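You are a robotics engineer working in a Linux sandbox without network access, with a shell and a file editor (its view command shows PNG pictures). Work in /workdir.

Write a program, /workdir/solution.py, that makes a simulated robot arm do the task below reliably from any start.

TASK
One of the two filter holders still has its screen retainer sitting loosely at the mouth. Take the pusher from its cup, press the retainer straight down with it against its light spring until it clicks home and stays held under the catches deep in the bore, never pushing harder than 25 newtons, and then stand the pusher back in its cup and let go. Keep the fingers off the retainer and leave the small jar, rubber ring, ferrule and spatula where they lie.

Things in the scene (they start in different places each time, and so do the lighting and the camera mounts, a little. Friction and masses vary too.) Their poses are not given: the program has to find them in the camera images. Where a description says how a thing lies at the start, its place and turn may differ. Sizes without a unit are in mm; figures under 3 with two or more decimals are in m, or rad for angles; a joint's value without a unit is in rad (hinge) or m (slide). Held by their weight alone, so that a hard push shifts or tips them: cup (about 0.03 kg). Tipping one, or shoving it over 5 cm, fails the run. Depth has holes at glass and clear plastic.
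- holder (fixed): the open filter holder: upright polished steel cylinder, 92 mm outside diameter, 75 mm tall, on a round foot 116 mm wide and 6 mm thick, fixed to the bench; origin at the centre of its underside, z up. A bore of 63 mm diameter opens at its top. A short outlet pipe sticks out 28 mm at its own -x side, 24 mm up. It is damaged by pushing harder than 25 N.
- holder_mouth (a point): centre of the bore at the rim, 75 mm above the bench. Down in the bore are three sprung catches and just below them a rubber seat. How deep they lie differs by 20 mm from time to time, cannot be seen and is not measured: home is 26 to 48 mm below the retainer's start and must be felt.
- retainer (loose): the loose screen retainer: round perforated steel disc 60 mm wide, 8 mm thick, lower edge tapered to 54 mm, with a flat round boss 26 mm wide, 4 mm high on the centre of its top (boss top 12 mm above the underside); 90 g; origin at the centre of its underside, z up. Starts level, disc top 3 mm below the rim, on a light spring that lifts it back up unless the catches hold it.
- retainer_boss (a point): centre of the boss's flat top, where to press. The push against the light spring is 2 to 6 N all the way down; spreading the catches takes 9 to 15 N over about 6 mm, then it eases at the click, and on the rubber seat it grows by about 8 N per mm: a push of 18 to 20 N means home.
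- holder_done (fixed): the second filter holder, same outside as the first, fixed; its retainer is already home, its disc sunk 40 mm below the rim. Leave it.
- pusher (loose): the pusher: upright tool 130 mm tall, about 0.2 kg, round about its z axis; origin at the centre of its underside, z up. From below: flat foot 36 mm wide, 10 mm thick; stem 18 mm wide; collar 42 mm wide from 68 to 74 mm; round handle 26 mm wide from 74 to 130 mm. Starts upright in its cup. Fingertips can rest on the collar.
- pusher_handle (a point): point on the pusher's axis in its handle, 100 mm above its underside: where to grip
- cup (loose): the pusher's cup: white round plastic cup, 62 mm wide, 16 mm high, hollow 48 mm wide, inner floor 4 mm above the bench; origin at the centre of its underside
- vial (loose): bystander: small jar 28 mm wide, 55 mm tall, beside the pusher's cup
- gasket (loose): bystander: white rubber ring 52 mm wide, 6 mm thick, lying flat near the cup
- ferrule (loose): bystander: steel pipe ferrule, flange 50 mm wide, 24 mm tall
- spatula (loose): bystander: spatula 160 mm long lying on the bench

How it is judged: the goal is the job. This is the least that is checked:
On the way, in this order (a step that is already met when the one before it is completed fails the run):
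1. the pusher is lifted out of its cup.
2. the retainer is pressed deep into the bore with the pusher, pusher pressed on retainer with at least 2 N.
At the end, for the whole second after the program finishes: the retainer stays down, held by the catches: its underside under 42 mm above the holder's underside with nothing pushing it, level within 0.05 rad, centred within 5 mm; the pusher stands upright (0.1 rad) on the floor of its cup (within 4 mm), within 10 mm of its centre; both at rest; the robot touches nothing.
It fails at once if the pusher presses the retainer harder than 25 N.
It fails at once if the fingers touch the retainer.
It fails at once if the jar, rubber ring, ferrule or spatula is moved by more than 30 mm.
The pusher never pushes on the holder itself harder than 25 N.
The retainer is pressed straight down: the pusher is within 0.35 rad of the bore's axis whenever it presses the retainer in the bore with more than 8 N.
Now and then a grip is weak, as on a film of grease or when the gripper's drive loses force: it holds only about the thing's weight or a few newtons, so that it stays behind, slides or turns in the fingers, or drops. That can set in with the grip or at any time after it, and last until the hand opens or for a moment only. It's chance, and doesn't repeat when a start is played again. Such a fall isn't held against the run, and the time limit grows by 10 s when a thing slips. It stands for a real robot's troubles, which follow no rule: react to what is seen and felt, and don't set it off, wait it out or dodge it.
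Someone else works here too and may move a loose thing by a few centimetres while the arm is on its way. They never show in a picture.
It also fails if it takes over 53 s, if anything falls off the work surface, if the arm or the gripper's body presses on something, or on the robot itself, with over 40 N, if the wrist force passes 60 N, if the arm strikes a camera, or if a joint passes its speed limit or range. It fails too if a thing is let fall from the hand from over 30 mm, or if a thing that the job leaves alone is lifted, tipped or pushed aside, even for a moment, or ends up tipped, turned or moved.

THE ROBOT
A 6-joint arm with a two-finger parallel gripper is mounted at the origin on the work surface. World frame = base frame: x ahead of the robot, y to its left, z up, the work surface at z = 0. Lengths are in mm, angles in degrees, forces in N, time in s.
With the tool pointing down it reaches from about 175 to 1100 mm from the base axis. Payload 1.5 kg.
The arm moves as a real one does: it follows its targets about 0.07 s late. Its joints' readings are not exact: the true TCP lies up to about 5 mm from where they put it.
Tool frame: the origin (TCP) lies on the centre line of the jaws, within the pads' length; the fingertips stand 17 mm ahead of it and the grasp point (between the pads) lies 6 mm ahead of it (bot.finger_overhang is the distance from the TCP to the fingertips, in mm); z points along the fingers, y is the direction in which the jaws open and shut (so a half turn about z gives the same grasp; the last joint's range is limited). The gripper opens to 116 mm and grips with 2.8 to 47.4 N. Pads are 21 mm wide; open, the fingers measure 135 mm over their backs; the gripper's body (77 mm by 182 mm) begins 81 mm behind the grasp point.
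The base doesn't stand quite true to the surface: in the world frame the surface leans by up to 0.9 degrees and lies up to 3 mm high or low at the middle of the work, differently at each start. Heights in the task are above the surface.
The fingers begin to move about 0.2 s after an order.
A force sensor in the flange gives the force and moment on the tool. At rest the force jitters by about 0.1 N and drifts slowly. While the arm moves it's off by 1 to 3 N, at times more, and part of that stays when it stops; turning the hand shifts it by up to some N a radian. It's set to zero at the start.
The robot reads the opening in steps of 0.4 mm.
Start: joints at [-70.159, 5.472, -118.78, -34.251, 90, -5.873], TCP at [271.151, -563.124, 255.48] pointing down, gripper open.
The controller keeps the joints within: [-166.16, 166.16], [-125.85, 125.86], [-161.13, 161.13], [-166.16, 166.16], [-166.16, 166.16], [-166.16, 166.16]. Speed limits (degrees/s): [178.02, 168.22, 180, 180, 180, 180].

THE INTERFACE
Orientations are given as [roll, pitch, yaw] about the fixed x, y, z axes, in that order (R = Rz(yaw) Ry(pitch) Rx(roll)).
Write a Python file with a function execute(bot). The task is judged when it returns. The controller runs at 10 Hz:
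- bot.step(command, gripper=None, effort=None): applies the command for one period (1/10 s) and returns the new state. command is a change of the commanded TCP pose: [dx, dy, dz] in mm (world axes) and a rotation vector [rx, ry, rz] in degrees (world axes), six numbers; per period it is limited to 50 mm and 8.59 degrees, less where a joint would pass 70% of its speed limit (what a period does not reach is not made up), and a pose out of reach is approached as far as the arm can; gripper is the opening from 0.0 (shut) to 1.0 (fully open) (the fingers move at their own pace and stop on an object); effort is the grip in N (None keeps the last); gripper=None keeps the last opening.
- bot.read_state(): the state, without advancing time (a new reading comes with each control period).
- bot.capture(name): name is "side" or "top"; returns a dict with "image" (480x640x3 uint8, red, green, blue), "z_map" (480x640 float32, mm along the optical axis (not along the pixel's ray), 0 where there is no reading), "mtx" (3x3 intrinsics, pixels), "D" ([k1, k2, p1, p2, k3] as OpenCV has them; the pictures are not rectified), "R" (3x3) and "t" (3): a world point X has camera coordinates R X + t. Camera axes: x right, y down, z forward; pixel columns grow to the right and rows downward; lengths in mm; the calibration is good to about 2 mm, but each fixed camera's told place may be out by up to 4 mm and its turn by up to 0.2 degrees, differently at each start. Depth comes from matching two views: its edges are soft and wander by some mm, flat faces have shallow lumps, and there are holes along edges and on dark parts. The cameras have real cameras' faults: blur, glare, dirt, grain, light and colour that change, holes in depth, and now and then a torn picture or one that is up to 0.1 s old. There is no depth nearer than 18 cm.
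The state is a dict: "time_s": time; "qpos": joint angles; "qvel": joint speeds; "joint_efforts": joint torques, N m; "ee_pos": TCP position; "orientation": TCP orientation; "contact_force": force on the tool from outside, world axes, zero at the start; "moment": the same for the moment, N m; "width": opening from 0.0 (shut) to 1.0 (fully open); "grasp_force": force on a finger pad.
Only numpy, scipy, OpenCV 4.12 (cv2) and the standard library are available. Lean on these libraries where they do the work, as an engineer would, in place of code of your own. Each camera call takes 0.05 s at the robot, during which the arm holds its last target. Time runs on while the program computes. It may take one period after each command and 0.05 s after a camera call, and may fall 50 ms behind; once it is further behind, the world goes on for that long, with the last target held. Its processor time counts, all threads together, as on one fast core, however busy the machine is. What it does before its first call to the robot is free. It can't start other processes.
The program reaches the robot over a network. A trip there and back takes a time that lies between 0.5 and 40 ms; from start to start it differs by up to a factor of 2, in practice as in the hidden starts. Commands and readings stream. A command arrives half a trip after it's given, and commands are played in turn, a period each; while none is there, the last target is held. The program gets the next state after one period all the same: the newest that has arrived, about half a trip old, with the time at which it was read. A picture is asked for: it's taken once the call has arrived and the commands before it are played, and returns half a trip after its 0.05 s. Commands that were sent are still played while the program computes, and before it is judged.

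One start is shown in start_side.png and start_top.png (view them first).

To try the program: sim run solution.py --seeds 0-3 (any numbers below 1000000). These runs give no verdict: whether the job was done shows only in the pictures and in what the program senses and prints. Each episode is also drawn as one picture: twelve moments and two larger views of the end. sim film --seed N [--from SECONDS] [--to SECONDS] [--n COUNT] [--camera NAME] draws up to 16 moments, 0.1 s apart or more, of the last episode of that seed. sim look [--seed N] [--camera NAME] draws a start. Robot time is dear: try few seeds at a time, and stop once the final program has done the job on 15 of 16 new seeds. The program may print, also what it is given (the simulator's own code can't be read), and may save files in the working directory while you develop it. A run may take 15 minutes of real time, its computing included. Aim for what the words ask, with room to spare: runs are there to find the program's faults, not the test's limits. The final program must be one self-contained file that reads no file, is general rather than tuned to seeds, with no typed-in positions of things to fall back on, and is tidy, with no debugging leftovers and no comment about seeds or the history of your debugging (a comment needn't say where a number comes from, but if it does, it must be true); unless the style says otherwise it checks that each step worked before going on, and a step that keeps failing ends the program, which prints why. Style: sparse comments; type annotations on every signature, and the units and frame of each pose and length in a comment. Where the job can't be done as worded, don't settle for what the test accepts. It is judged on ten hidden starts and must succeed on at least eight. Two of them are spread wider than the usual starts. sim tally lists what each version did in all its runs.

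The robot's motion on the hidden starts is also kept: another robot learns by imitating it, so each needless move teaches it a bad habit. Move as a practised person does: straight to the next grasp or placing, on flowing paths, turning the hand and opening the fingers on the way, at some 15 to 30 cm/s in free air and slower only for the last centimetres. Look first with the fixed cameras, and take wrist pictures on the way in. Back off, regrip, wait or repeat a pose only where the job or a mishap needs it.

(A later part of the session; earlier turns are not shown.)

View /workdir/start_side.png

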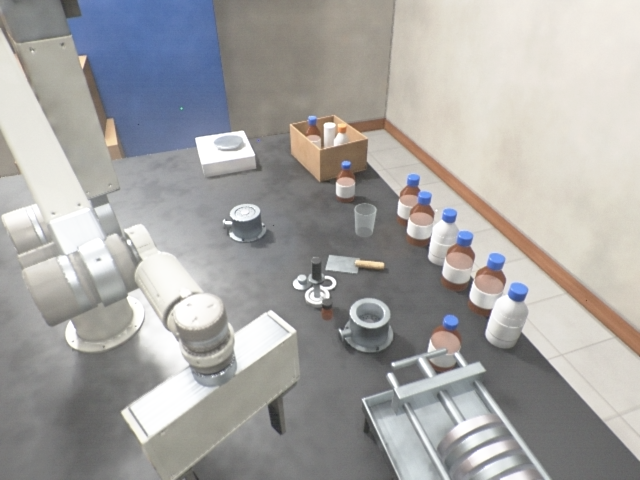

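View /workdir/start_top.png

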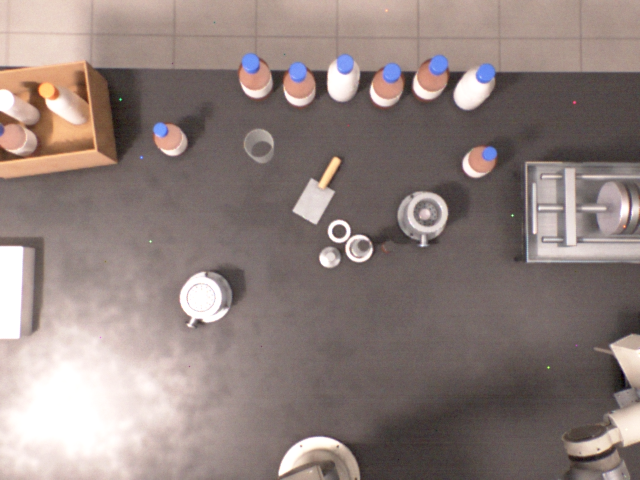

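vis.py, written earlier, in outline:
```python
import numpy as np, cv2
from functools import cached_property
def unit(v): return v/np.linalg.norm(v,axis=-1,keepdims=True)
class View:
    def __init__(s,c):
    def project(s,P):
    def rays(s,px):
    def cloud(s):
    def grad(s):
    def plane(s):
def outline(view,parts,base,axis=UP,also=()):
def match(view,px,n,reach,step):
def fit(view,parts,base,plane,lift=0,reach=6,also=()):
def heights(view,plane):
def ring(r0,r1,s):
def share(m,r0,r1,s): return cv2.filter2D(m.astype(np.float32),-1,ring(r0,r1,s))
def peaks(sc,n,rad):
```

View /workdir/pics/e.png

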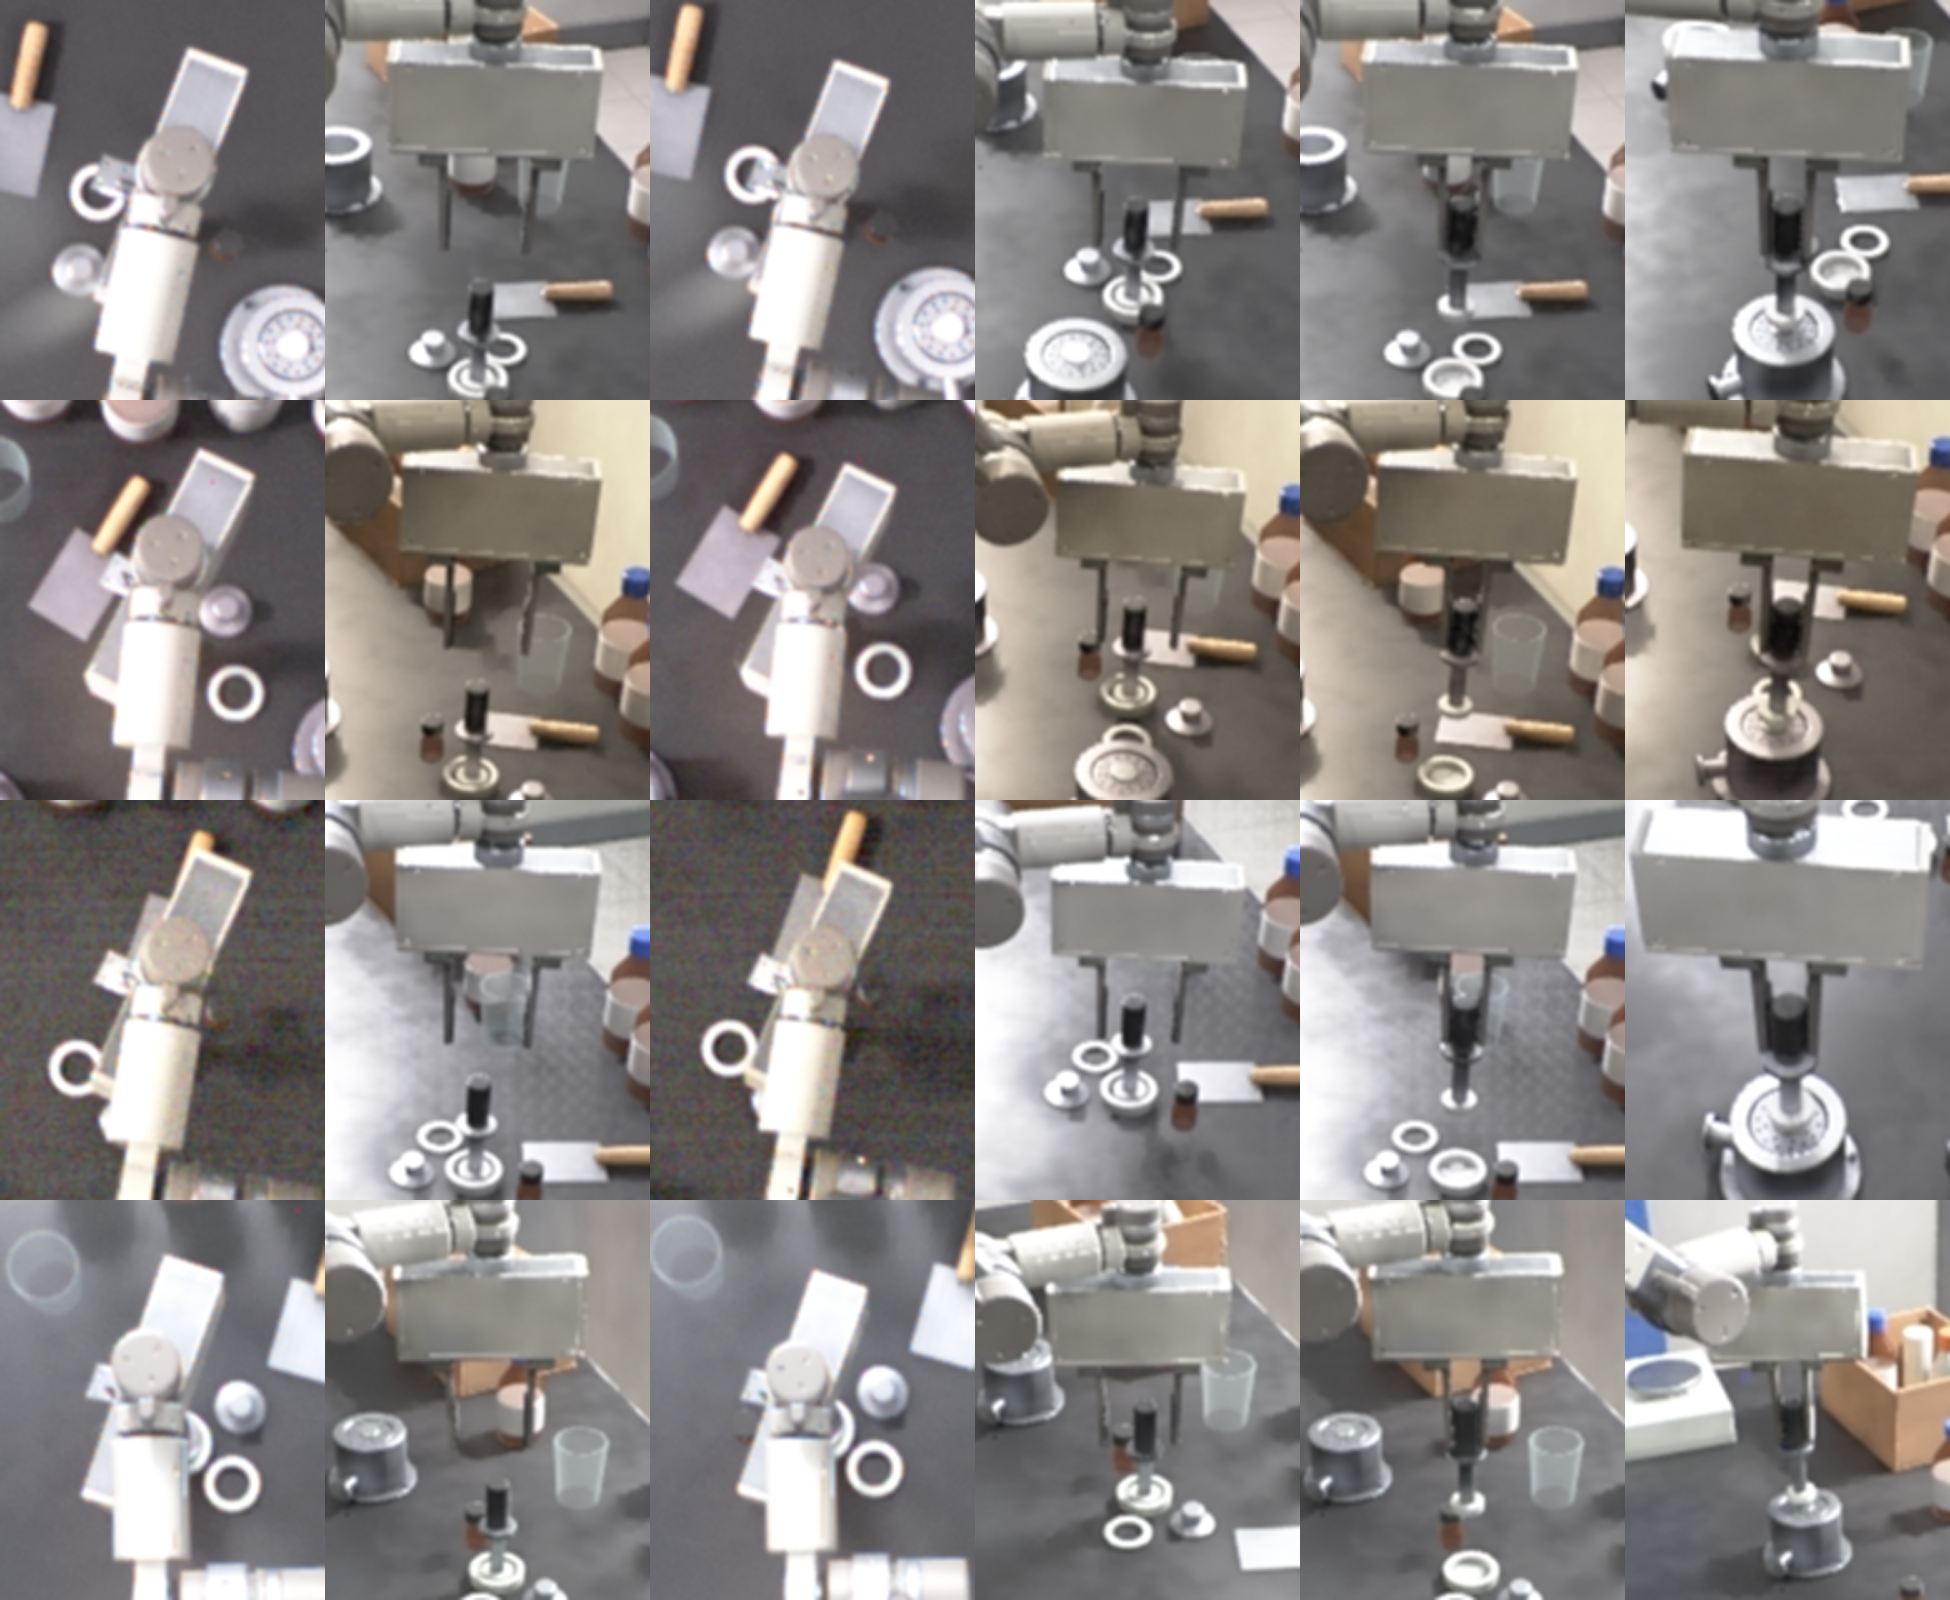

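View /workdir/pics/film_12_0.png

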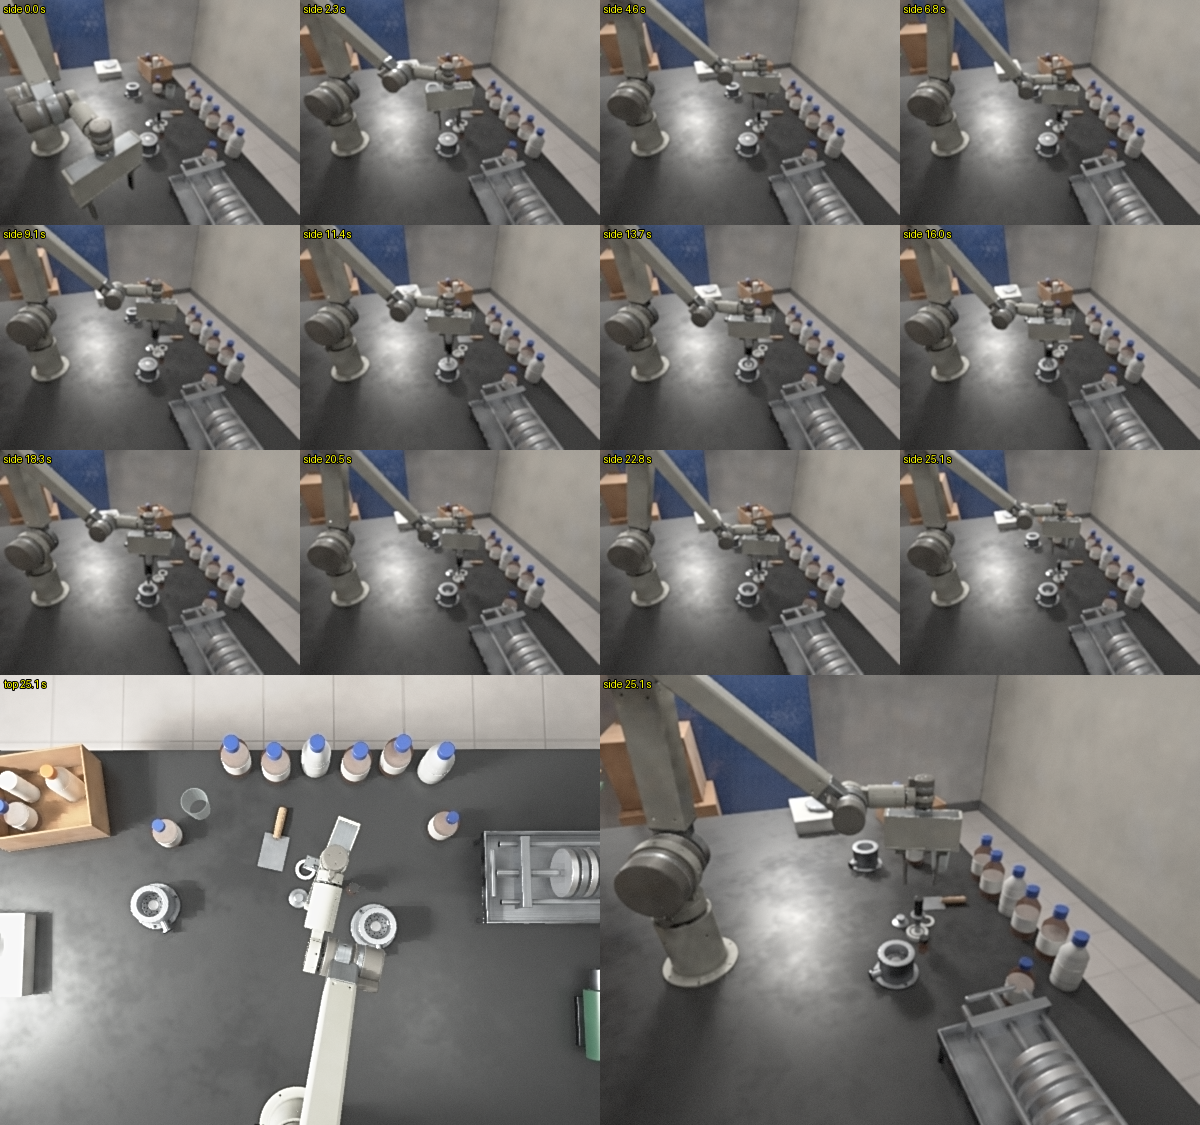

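```bash
cd /workdir; cat > t3.py <<'E'
from vis import *
import pickle,glob
from scipy.spatial.transform import Rotation as Rot
from scipy.optimize import minimize,least_squares
np.set_printoptions(precision=1,suppress=True,linewidth=200)
rows=[];Ls=[pickle.load(open(f,'rb')) for f in sorted(glob.glob('data/e_*'))]
# rectified views on the hand: top on plane 160 above tcp, side on the plane 22 in front
for L in Ls:
    row=[]
    for tag,n,c,st in L['cap']:
        if tag in('hover','low'):
            v=View(c);R=Rot.from_euler('xyz',st['orientation'],degrees=True).as_matrix();p=st['ee_pos']
            a,b=np.meshgrid(np.arange(-120,120,.5),np.arange(-120,120,.5))
            sg=np.sign((v.eye-p)@R[:,0])
            Q=np.dstack([b,a,0*a-165]) if n=='top' else np.dstack([0*a+22*sg,a,b-90])
            px=v.project(Q.reshape(-1,3)@R.T+p).reshape(480,480,2).astype(np.float32)
            im=cv2.remap(v.img[...,::-1].copy(),px,None,cv2.INTER_CUBIC)
            for k in range(0,480,40): im[k,::4]=(0,0,255);im[::4,k]=(0,0,255)
            row.append(im)
            if tag=='low':
                q=((v.cloud.reshape(-1,3)-p)@R)
                if n=='top': m=(abs(q[:,0])<14)&(abs(q[:,1])>55)&(abs(q[:,1])<80)&(q[:,2]<-100)&(q[:,2]>-200);print('top z',np.median(q[m,2]),sg)
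                else: m=(abs(q[:,1])<70)&(abs(q[:,2]+120)<20)&(abs(q[:,0])<60);print('side x',np.median(q[m,0]),sg)
    rows.append(np.hstack(row))
    pr=[(st['ee_pos'][2],st['contact_force'][2]) for tag,p,st in L['st'] if tag=='press'];pr=np.array(pr)
    print(' '.join('%.1f:%.1f'%(z-L['H'][2]-176,f-pr[:3,1].mean()) for z,f in pr))
    print([ (round(st['contact_force'][2],1)) for tag,p,st in L['st'] if tag in('up',)],[st['qpos'] for tag,p,st in L['st'] if tag in('close',)][-1])
cv2.imwrite('pics/e.png',np.vstack(rows))
E
python3 t3.py
```

View /workdir/pics/e.png

```text
top z -182.48428095638144 1.0
side x 32.04198880689433 1.0
10.3:0.1 10.2:0.0 8.7:-0.1 6.4:0.2 4.4:0.2 2.8:-0.3 1.3:0.1 -0.2:1.7 -1.4:1.6 -2.9:1.5 -4.5:1.5 -6.0:1.7 -7.5:1.7 -9.0:2.0 -10.5:2.5 -12.0:2.2 -12.7:2.1 -13.3:2.2 -14.0:2.4 -14.7:2.5 -15.4:2.8 -16.1:2.7 -16.8:2.8 -17.5:2.4 -18.2:2.8 -18.8:4.7 -19.1:7.2 -19.5:7.7 -19.8:8.4 -20.1:9.1 -20.4:9.4 -20.6:9.6 -21.1:10.2 -21.5:9.9 -21.9:9.1 -22.4:7.9 -23.0:7.3 -23.7:8.3 -24.1:8.2 -24.7:6.3 -25.6:5.0 -27.1:2.1 -28.9:0.2 -29.4:0.4 -29.6:1.5 -29.8:3.8 -30.0:6.5 -30.3:8.5 -30.5:10.5 -30.7:11.7 -30.8:12.7 -30.9:13.6 -31.1:14.6 -31.2:15.6 -31.3:16.3 -31.3:16.6 -31.4:17.0 -31.4:17.4
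[np.float64(15.7), np.float64(12.4), np.float64(-2.9), np.float64(-3.7), np.float64(-3.3), np.float64(-2.6), np.float64(-1.9), np.float64(-1.8), np.float64(-2.0), np.float64(-2.1)] [ -12.8   17.6 -128.2  -55.7   89.9   98.7]
top z -179.852754073503 1.0
side x 25.758541038603425 1.0
10.4:-0.1 10.0:-0.1 8.6:0.2 6.4:-0.5 4.4:0.4 2.8:-0.3 1.3:0.1 -0.2:-0.1 -1.5:1.5 -2.9:1.1 -4.4:1.6 -5.9:1.6 -7.4:1.6 -9.0:2.2 -10.5:2.2 -12.0:1.8 -12.8:2.0 -13.3:1.9 -14.0:2.3 -14.7:2.3 -15.4:1.7 -16.1:1.9 -16.8:2.4 -17.5:2.6 -17.9:5.6 -18.2:7.0 -18.6:7.5 -19.0:8.2 -19.3:8.8 -19.6:9.0 -20.1:9.8 -20.5:10.2 -20.8:10.2 -21.2:9.7 -21.6:9.1 -22.1:8.0 -22.9:8.3 -23.3:7.4 -24.0:5.1 -25.3:1.9 -27.2:0.0 -28.3:-0.2 -28.5:0.6 -28.6:2.6 -28.8:5.1 -29.1:6.9 -29.4:9.0 -29.6:10.8 -29.7:11.5 -29.9:12.5 -30.0:13.6 -30.1:13.9 -30.2:14.9 -30.3:15.8 -30.3:16.1 -30.4:16.7 -30.5:17.0 -30.5:17.5
[np.float64(15.1), np.float64(13.1), np.float64(-1.9), np.float64(-4.1), np.float64(-3.7), np.float64(-2.5), np.float64(-3.4), np.float64(-2.6), np.float64(-2.8), np.float64(-2.6)] [  -4.1   22.4 -120.5  -52.8   89.9  111.2]
top z -177.72984976875836 1.0
side x 15.29134921519942 1.0
10.4:-0.3 10.2:0.3 8.3:-0.0 6.2:0.6 4.4:-0.2 2.8:-0.0 1.3:-0.8 -0.2:0.9 -1.5:1.8 -2.9:1.5 -4.5:2.0 -6.0:1.4 -7.5:1.7 -9.0:2.0 -10.5:2.1 -11.9:1.6 -12.7:1.7 -13.2:2.3 -13.9:2.1 -14.6:2.2 -15.4:1.9 -16.1:1.9 -16.8:2.1 -17.5:2.3 -18.2:2.3 -18.9:2.5 -19.6:2.2 -20.3:2.3 -21.0:2.0 -21.7:2.3 -22.4:2.1 -23.1:2.3 -23.8:2.5 -24.5:2.4 -25.2:2.8 -25.9:2.8 -26.6:2.8 -27.3:2.7 -27.9:2.5 -28.6:2.7 -29.3:3.1 -30.0:3.0 -30.7:3.2 -31.4:3.2 -32.0:3.4 -32.6:7.0 -33.0:8.6 -33.4:9.1 -33.7:9.7 -34.0:10.1 -34.3:10.7 -34.6:11.1 -34.9:11.1 -35.2:10.7 -35.5:10.6 -35.9:9.9 -36.4:9.0 -36.9:7.9 -37.4:8.5 -37.7:9.8 -38.2:7.5 -38.7:6.6 -39.5:4.6 -40.5:3.1 -42.1:-0.1 -43.3:-0.8 -43.4:2.4 -43.5:4.8 -43.8:7.9 -44.1:9.9 -44.3:11.5 -44.4:12.8 -44.6:13.9 -44.7:15.0 -44.8:15.8 -44.9:16.5 -44.9:16.5 -45.0:16.8 -45.1:17.6
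[np.float64(15.6), np.float64(9.9), np.float64(-3.5), np.float64(-3.9), np.float64(-3.2), np.float64(-3.2), np.float64(-3.4), np.float64(-2.8), np.float64(-3.1), np.float64(-2.8)] [  -8.5   20.8 -123.4  -54.1   89.9  105.1]
top z -177.40982700818745 1.0
side x 24.516777211738912 1.0
10.3:0.1 10.2:0.1 8.4:-0.2 6.3:0.0 4.4:0.0 2.8:0.3 1.3:0.0 -0.2:0.0 -1.5:1.1 -2.9:1.6 -4.5:1.9 -6.0:2.0 -7.6:1.7 -9.1:2.1 -10.6:2.0 -12.0:2.4 -12.7:2.4 -13.2:2.6 -13.9:2.7 -14.6:2.3 -15.4:2.3 -16.1:2.4 -16.8:2.3 -17.5:2.4 -18.2:2.6 -18.9:2.8 -19.6:2.7 -20.3:2.5 -21.0:2.4 -21.7:2.0 -22.4:2.3 -23.1:2.5 -23.8:2.9 -24.5:2.9 -25.2:3.5 -25.5:4.2 -26.1:4.5 -26.7:4.4 -27.7:4.5 -28.4:4.7 -29.0:4.6 -29.6:4.5 -30.3:4.8 -30.9:4.1 -31.5:4.5 -32.1:7.2 -32.4:8.0 -32.7:8.3 -33.0:8.7 -33.3:9.2 -33.6:9.8 -33.9:10.0 -34.2:10.5 -34.5:11.0 -34.8:11.0 -35.2:10.9 -35.7:9.7 -36.2:9.2 -36.8:9.0 -37.2:9.2 -37.7:7.3 -38.4:6.0 -39.9:3.2 -41.7:-0.1 -42.5:-0.3 -42.7:1.5 -42.9:3.5 -43.1:5.9 -43.3:8.8 -43.5:10.6 -43.6:11.2 -43.8:12.6 -43.9:13.6 -44.0:14.4 -44.1:15.2 -44.2:16.2 -44.3:16.0 -44.3:16.7 -44.4:17.1
[np.float64(15.8), np.float64(12.8), np.float64(-3.3), np.float64(-3.0), np.float64(-2.9), np.float64(-1.9), np.float64(-2.6), np.float64(-2.1), np.float64(-1.7), np.float64(-1.7)] [   0.4   20.2 -124.6  -54.7   89.9  110.4]
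```

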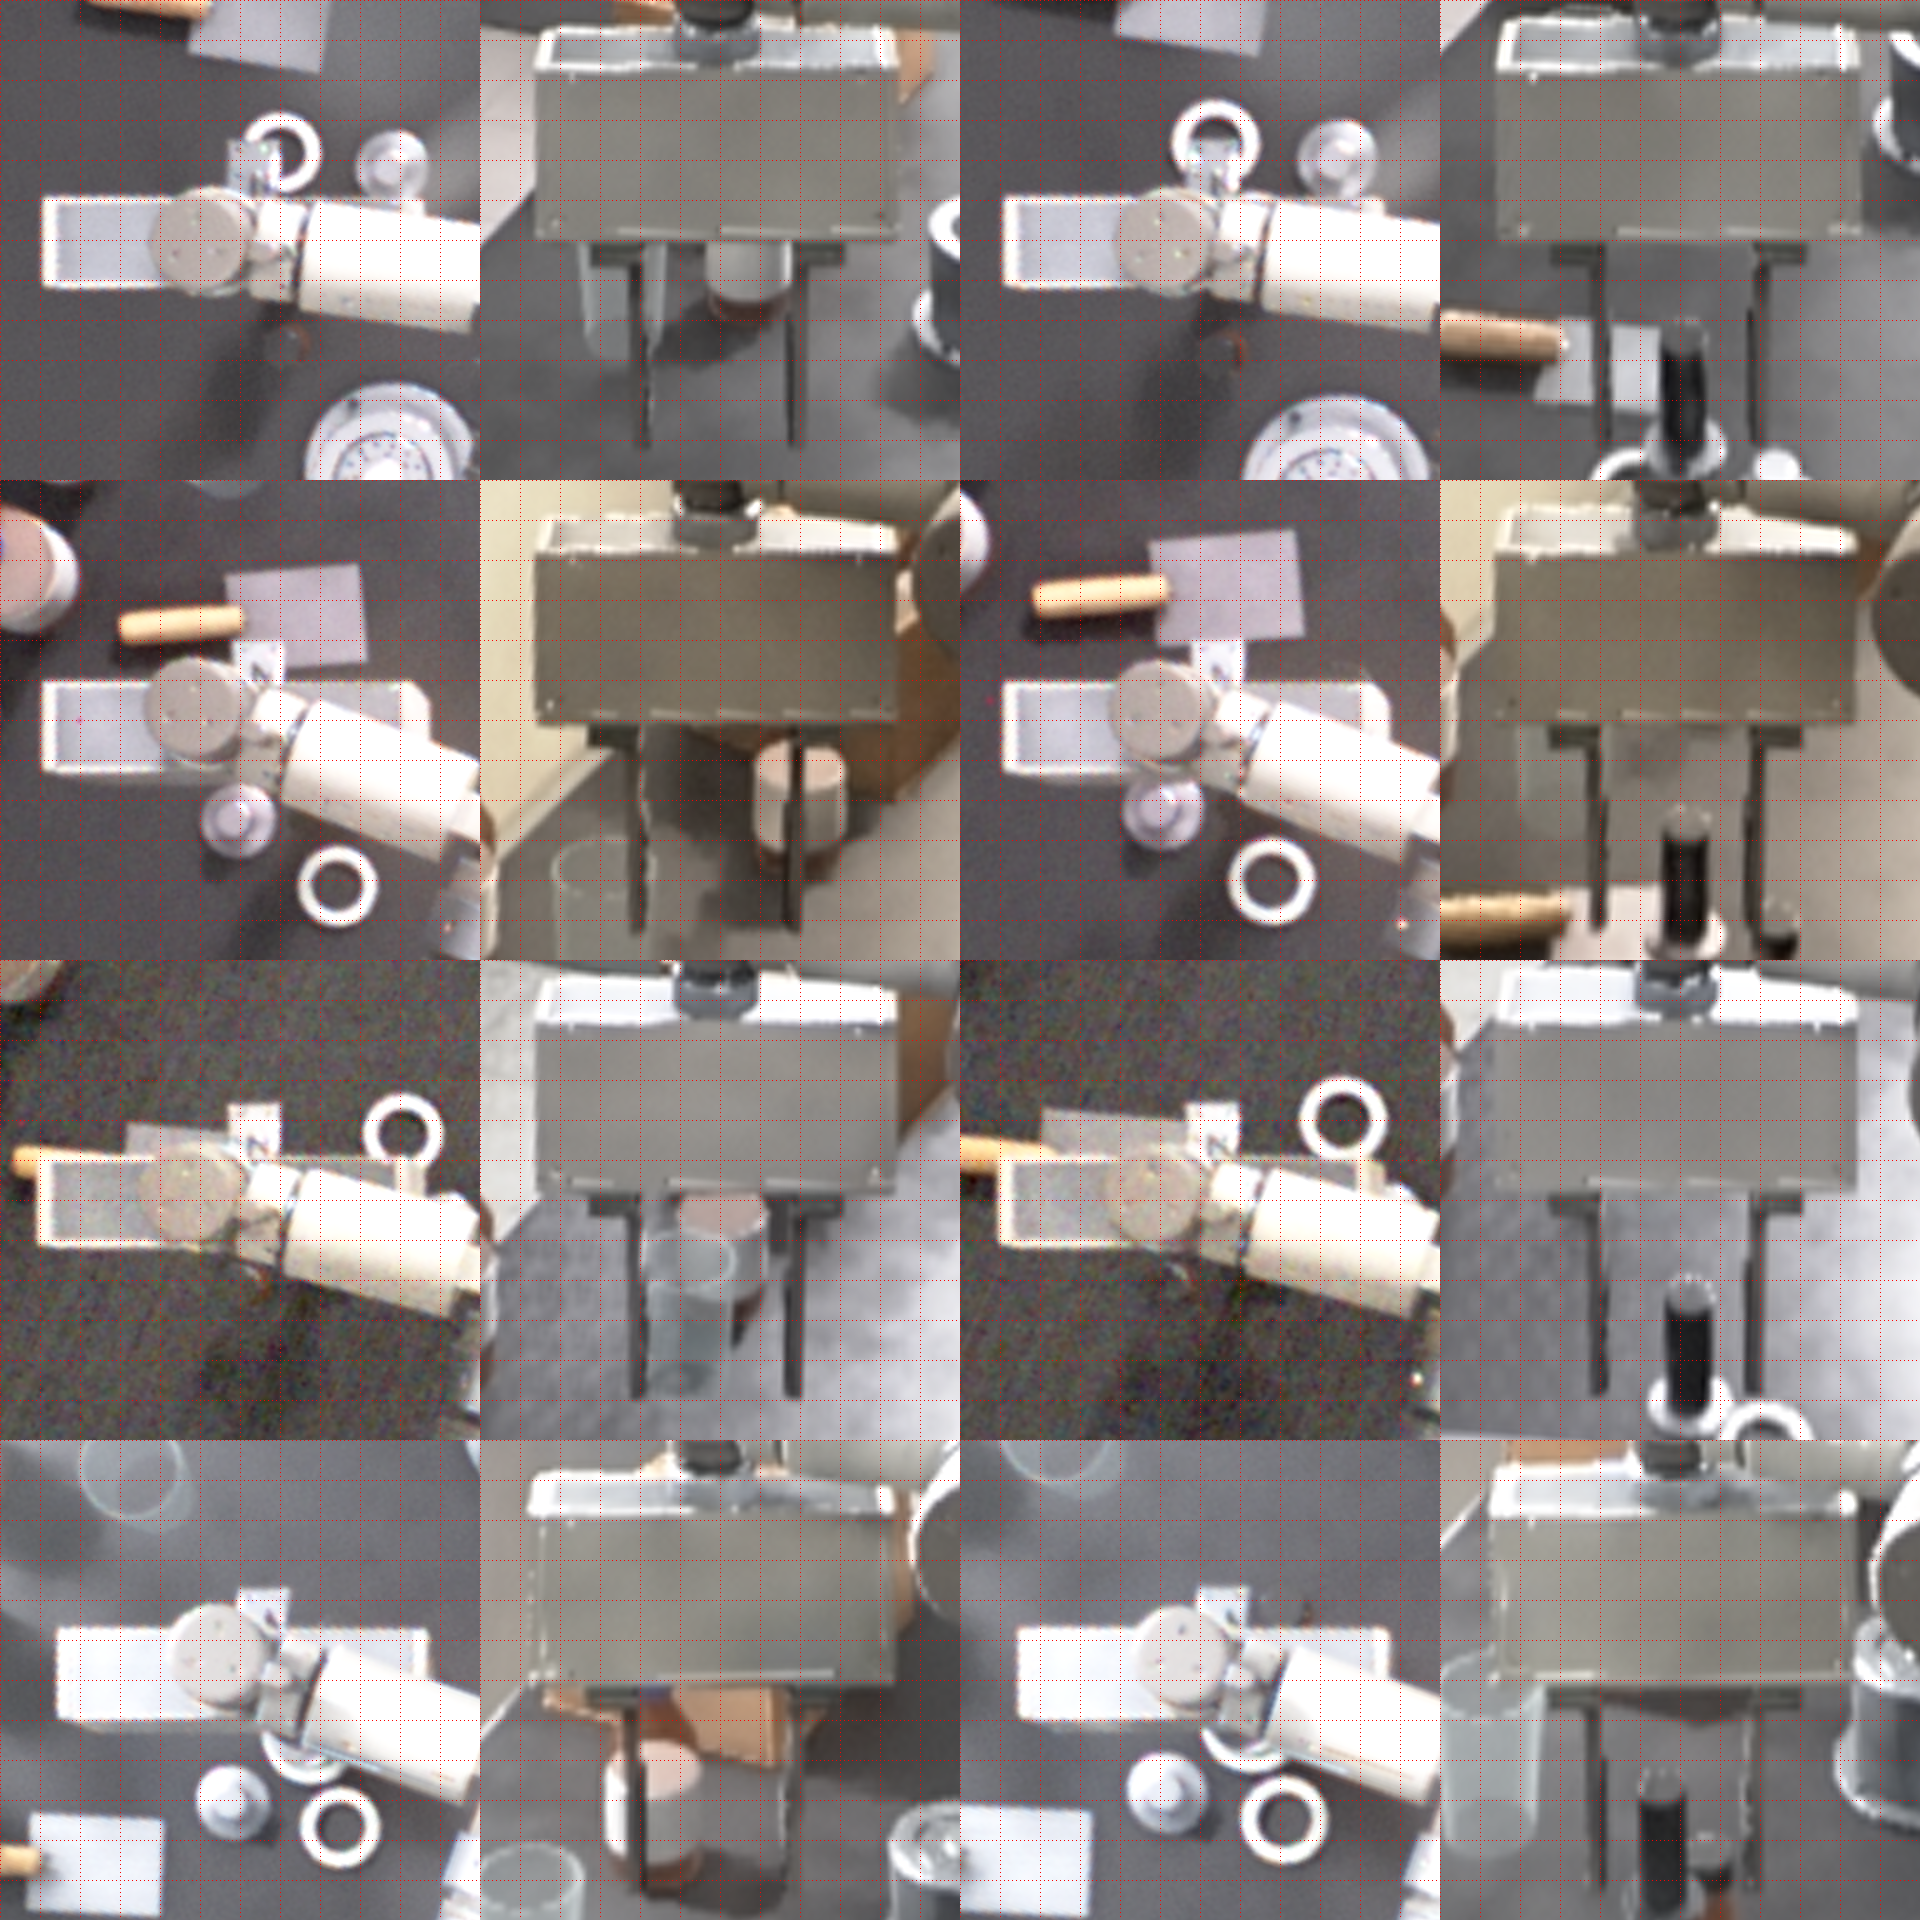

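```bash
cd /workdir; cat > t4.py <<'E'
from vis import *
import pickle,glob
from scipy.spatial.transform import Rotation as Rot
from scipy.optimize import minimize,least_squares
np.set_printoptions(precision=1,suppress=True,linewidth=200)
Ls=[pickle.load(open(f,'rb')) for f in sorted(glob.glob('data/e_*'))]
def edge(v,st,a,b,d,rng=7):
    R=Rot.from_euler('xyz',st['orientation'],degrees=True).as_matrix();P=np.linspace(a,b,40);o=np.arange(-rng,rng,.2);g=cv2.cvtColor(v.img,cv2.COLOR_RGB2GRAY).astype(np.float32)**.5
    px=v.project((P[None]+o[:,None,None]*np.array(d)).reshape(-1,3)@R.T+st['ee_pos']).reshape(len(o),40,2).astype(np.float32)
    pr=abs(np.gradient(cv2.remap(g,px,None,cv2.INTER_CUBIC),axis=0)).mean(1);pr=np.convolve(pr,np.ones(7),'same');return o[pr.argmax()]
for L in Ls:
  for tag,n,c,st in L['cap']:
    if tag in('hover','low','lift','back'):
        v=View(c)
        if n=='side':
            print(n,tag,np.array([edge(v,st,[22,-91,-165],[22,-91,-100],[0,1,0]),edge(v,st,[22,91,-165],[22,91,-100],[0,1,0]),edge(v,st,[22,-80,-174],[22,80,-174],[0,0,1]),edge(v,st,[22,-88,-89],[22,-68,-89],[0,0,1]),edge(v,st,[-22,-80,-174],[-22,-40,-174],[0,0,1])]))
        else:
            e=np.array([edge(v,st,[-18,-91,-174],[18,-91,-174],[0,1,0],10),edge(v,st,[-22,-88,-174],[-22,-55,-174],[1,0,0],9),edge(v,st,[22,-88,-174],[22,-55,-174],[1,0,0],9)])
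            R=Rot.from_euler('xyz',st['orientation'],degrees=True).as_matrix();t=np.linspace(0,6.28,80);res=[]
            for z in(-280,-300,-320,-340):
              b=[]
              for r in(22,23,24,25):
                P=np.c_[r*np.cos(t),r*np.sin(t),z+0*t]@R.T+st['ee_pos'];px=v.project(P);nn=unit(px-px.mean(0));sh,sc=match(v,px,nn,12,.33);c0=st['ee_pos']+R@[0,0,z];ry=v.rays(v.project(c0)+sh)[0];q=v.eye+ry*(c0[2]-v.eye[2])/ry[2];b.append((sc,r,(q-c0)@R))
              sc,r,q=max(b,key=lambda x:x[0]);res.append((z,r,round(float(sc),2),q[:2]))
            print(n,tag,e,'box xy',np.array([(e[1]+e[2])/2,e[0]]),*res)
  print()
E
python3 t4.py
```

```text
top hover [-6.   0.2  2. ] box xy [ 1.1 -6. ] (-280, 25, 0.3, array([2.1, 1.8])) (-300, 25, 0.3, array([1.8, 5.1])) (-320, 24, 0.3, array([2. , 8.6])) (-340, 24, 0.29, array([ 1.9, 12.1]))
side hover [-1.6 -1.8 -1.6 -1.  -4. ]
top low [-5.6  0.2  2. ] box xy [ 1.1 -5.6] (-280, 25, 0.28, array([2.1, 1.4])) (-300, 22, 0.28, array([-0.8,  3.1])) (-320, 24, 0.28, array([2.2, 7.8])) (-340, 24, 0.27, array([ 1.5, 11.9]))
side low [-1.2 -0.6 -1.4  0.  -3.8]
side lift [-1.8 -2.2 -1.6 -0.8 -4.2]
side back [-1.6 -1.4 -1.4 -1.2 -3.8]
top back [-6.   0.4  2.2] box xy [ 1.3 -6. ] (-280, 25, 0.28, array([1.6, 1.9])) (-300, 25, 0.29, array([1.5, 5.8])) (-320, 24, 0.28, array([1.6, 8.8])) (-340, 24, 0.29, array([ 1.9, 12.1]))

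top hover [-5.8  3.2  5. ] box xy [ 4.1 -5.8] (-280, 22, 0.32, array([ 5. , -0.3])) (-300, 22, 0.31, array([6.7, 3.5])) (-320, 22, 0.28, array([9.1, 7.3])) (-340, 22, 0.26, array([13.2, 12.3]))
side hover [-2.2 -3.2 -0.2  1.8 -2.2]
top low [-5.4  3.6  5.6] box xy [ 4.6 -5.4] (-280, 22, 0.29, array([ 5.7, -1.1])) (-300, 22, 0.27, array([7.4, 2.5])) (-320, 24, 0.26, array([12.1,  9.6])) (-340, 23, 0.26, array([14.3, 13.1]))
side low [-2.  -3.   0.2  2.4 -2.6]
side lift [-2.2 -3.  -0.2  2.  -2.6]
side back [-2.4 -3.   0.2  2.4 -2.2]
top back [-5.8  3.4  5.4] box xy [ 4.4 -5.8] (-280, 22, 0.32, array([ 5.2, -1. ])) (-300, 22, 0.3, array([7.2, 3.2])) (-320, 25, 0.28, array([14.3, 11. ])) (-340, 22, 0.26, array([12.3, 12.7]))

top hover [-8.6 -1.4  2.2] box xy [ 0.4 -8.6] (-280, 25, 0.21, array([4. , 1.5])) (-300, 25, 0.21, array([5.1, 5.5])) (-320, 24, 0.2, array([ 6. , 10.1])) (-340, 24, 0.21, array([ 7.1, 13.7]))
side hover [-1.6 -2.4 -4.6 -3.6 -6.4]
top low [-8.2  3.6  2.2] box xy [ 2.9 -8.2] (-280, 22, 0.23, array([ 0.2, -0.3])) (-300, 22, 0.22, array([0.9, 3.8])) (-320, 24, 0.21, array([5.7, 9. ])) (-340, 23, 0.21, array([ 6.2, 12.9]))
side low [-1.8 -2.4 -4.6 -5.2 -6.4]
side lift [-1.6 -2.4 -4.6 -3.4 -6.4]
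side back [-1.  -1.4 -4.2 -2.  -6.4]
top back [-8.4 -0.6  2.6] box xy [ 1.  -8.4] (-280, 25, 0.22, array([4.6, 3. ])) (-300, 22, 0.22, array([0.5, 4.2])) (-320, 24, 0.22, array([ 6.4, 11. ])) (-340, 23, 0.22, array([ 7.2, 15.3]))

top hover [ 1.  -3.4 -1.4] box xy [-2.4  1. ] (-280, 22, 0.3, array([0.3, 3.1])) (-300, 22, 0.28, array([3.6, 6.3])) (-320, 22, 0.26, array([5.8, 9.7])) (-340, 22, 0.23, array([ 8.3, 12.3]))
side hover [ 3.6  6.2  0.8 -1.2 -2.4]
top low [ 1.4 -3.6 -1.4] box xy [-2.5  1.4] (-280, 22, 0.29, array([-0.4,  3. ])) (-300, 22, 0.27, array([2.2, 5.1])) (-320, 22, 0.24, array([4.6, 7.1])) (-340, 22, 0.22, array([7.2, 9.6]))
side low [-4.4  4.2  1.  -4.6 -2.2]
side lift [ 3.6  6.2  0.4  0.  -3. ]
side back [-1.8  6.2  0.  -1.8 -3.6]
top back [ 1.2 -3.4 -1.6] box xy [-2.5  1.2] (-280, 22, 0.3, array([-0.2,  3.2])) (-300, 22, 0.27, array([2.3, 7.3])) (-320, 22, 0.25, array([ 4.9, 10. ])) (-340, 22, 0.21, array([ 8.3, 12.3]))
```

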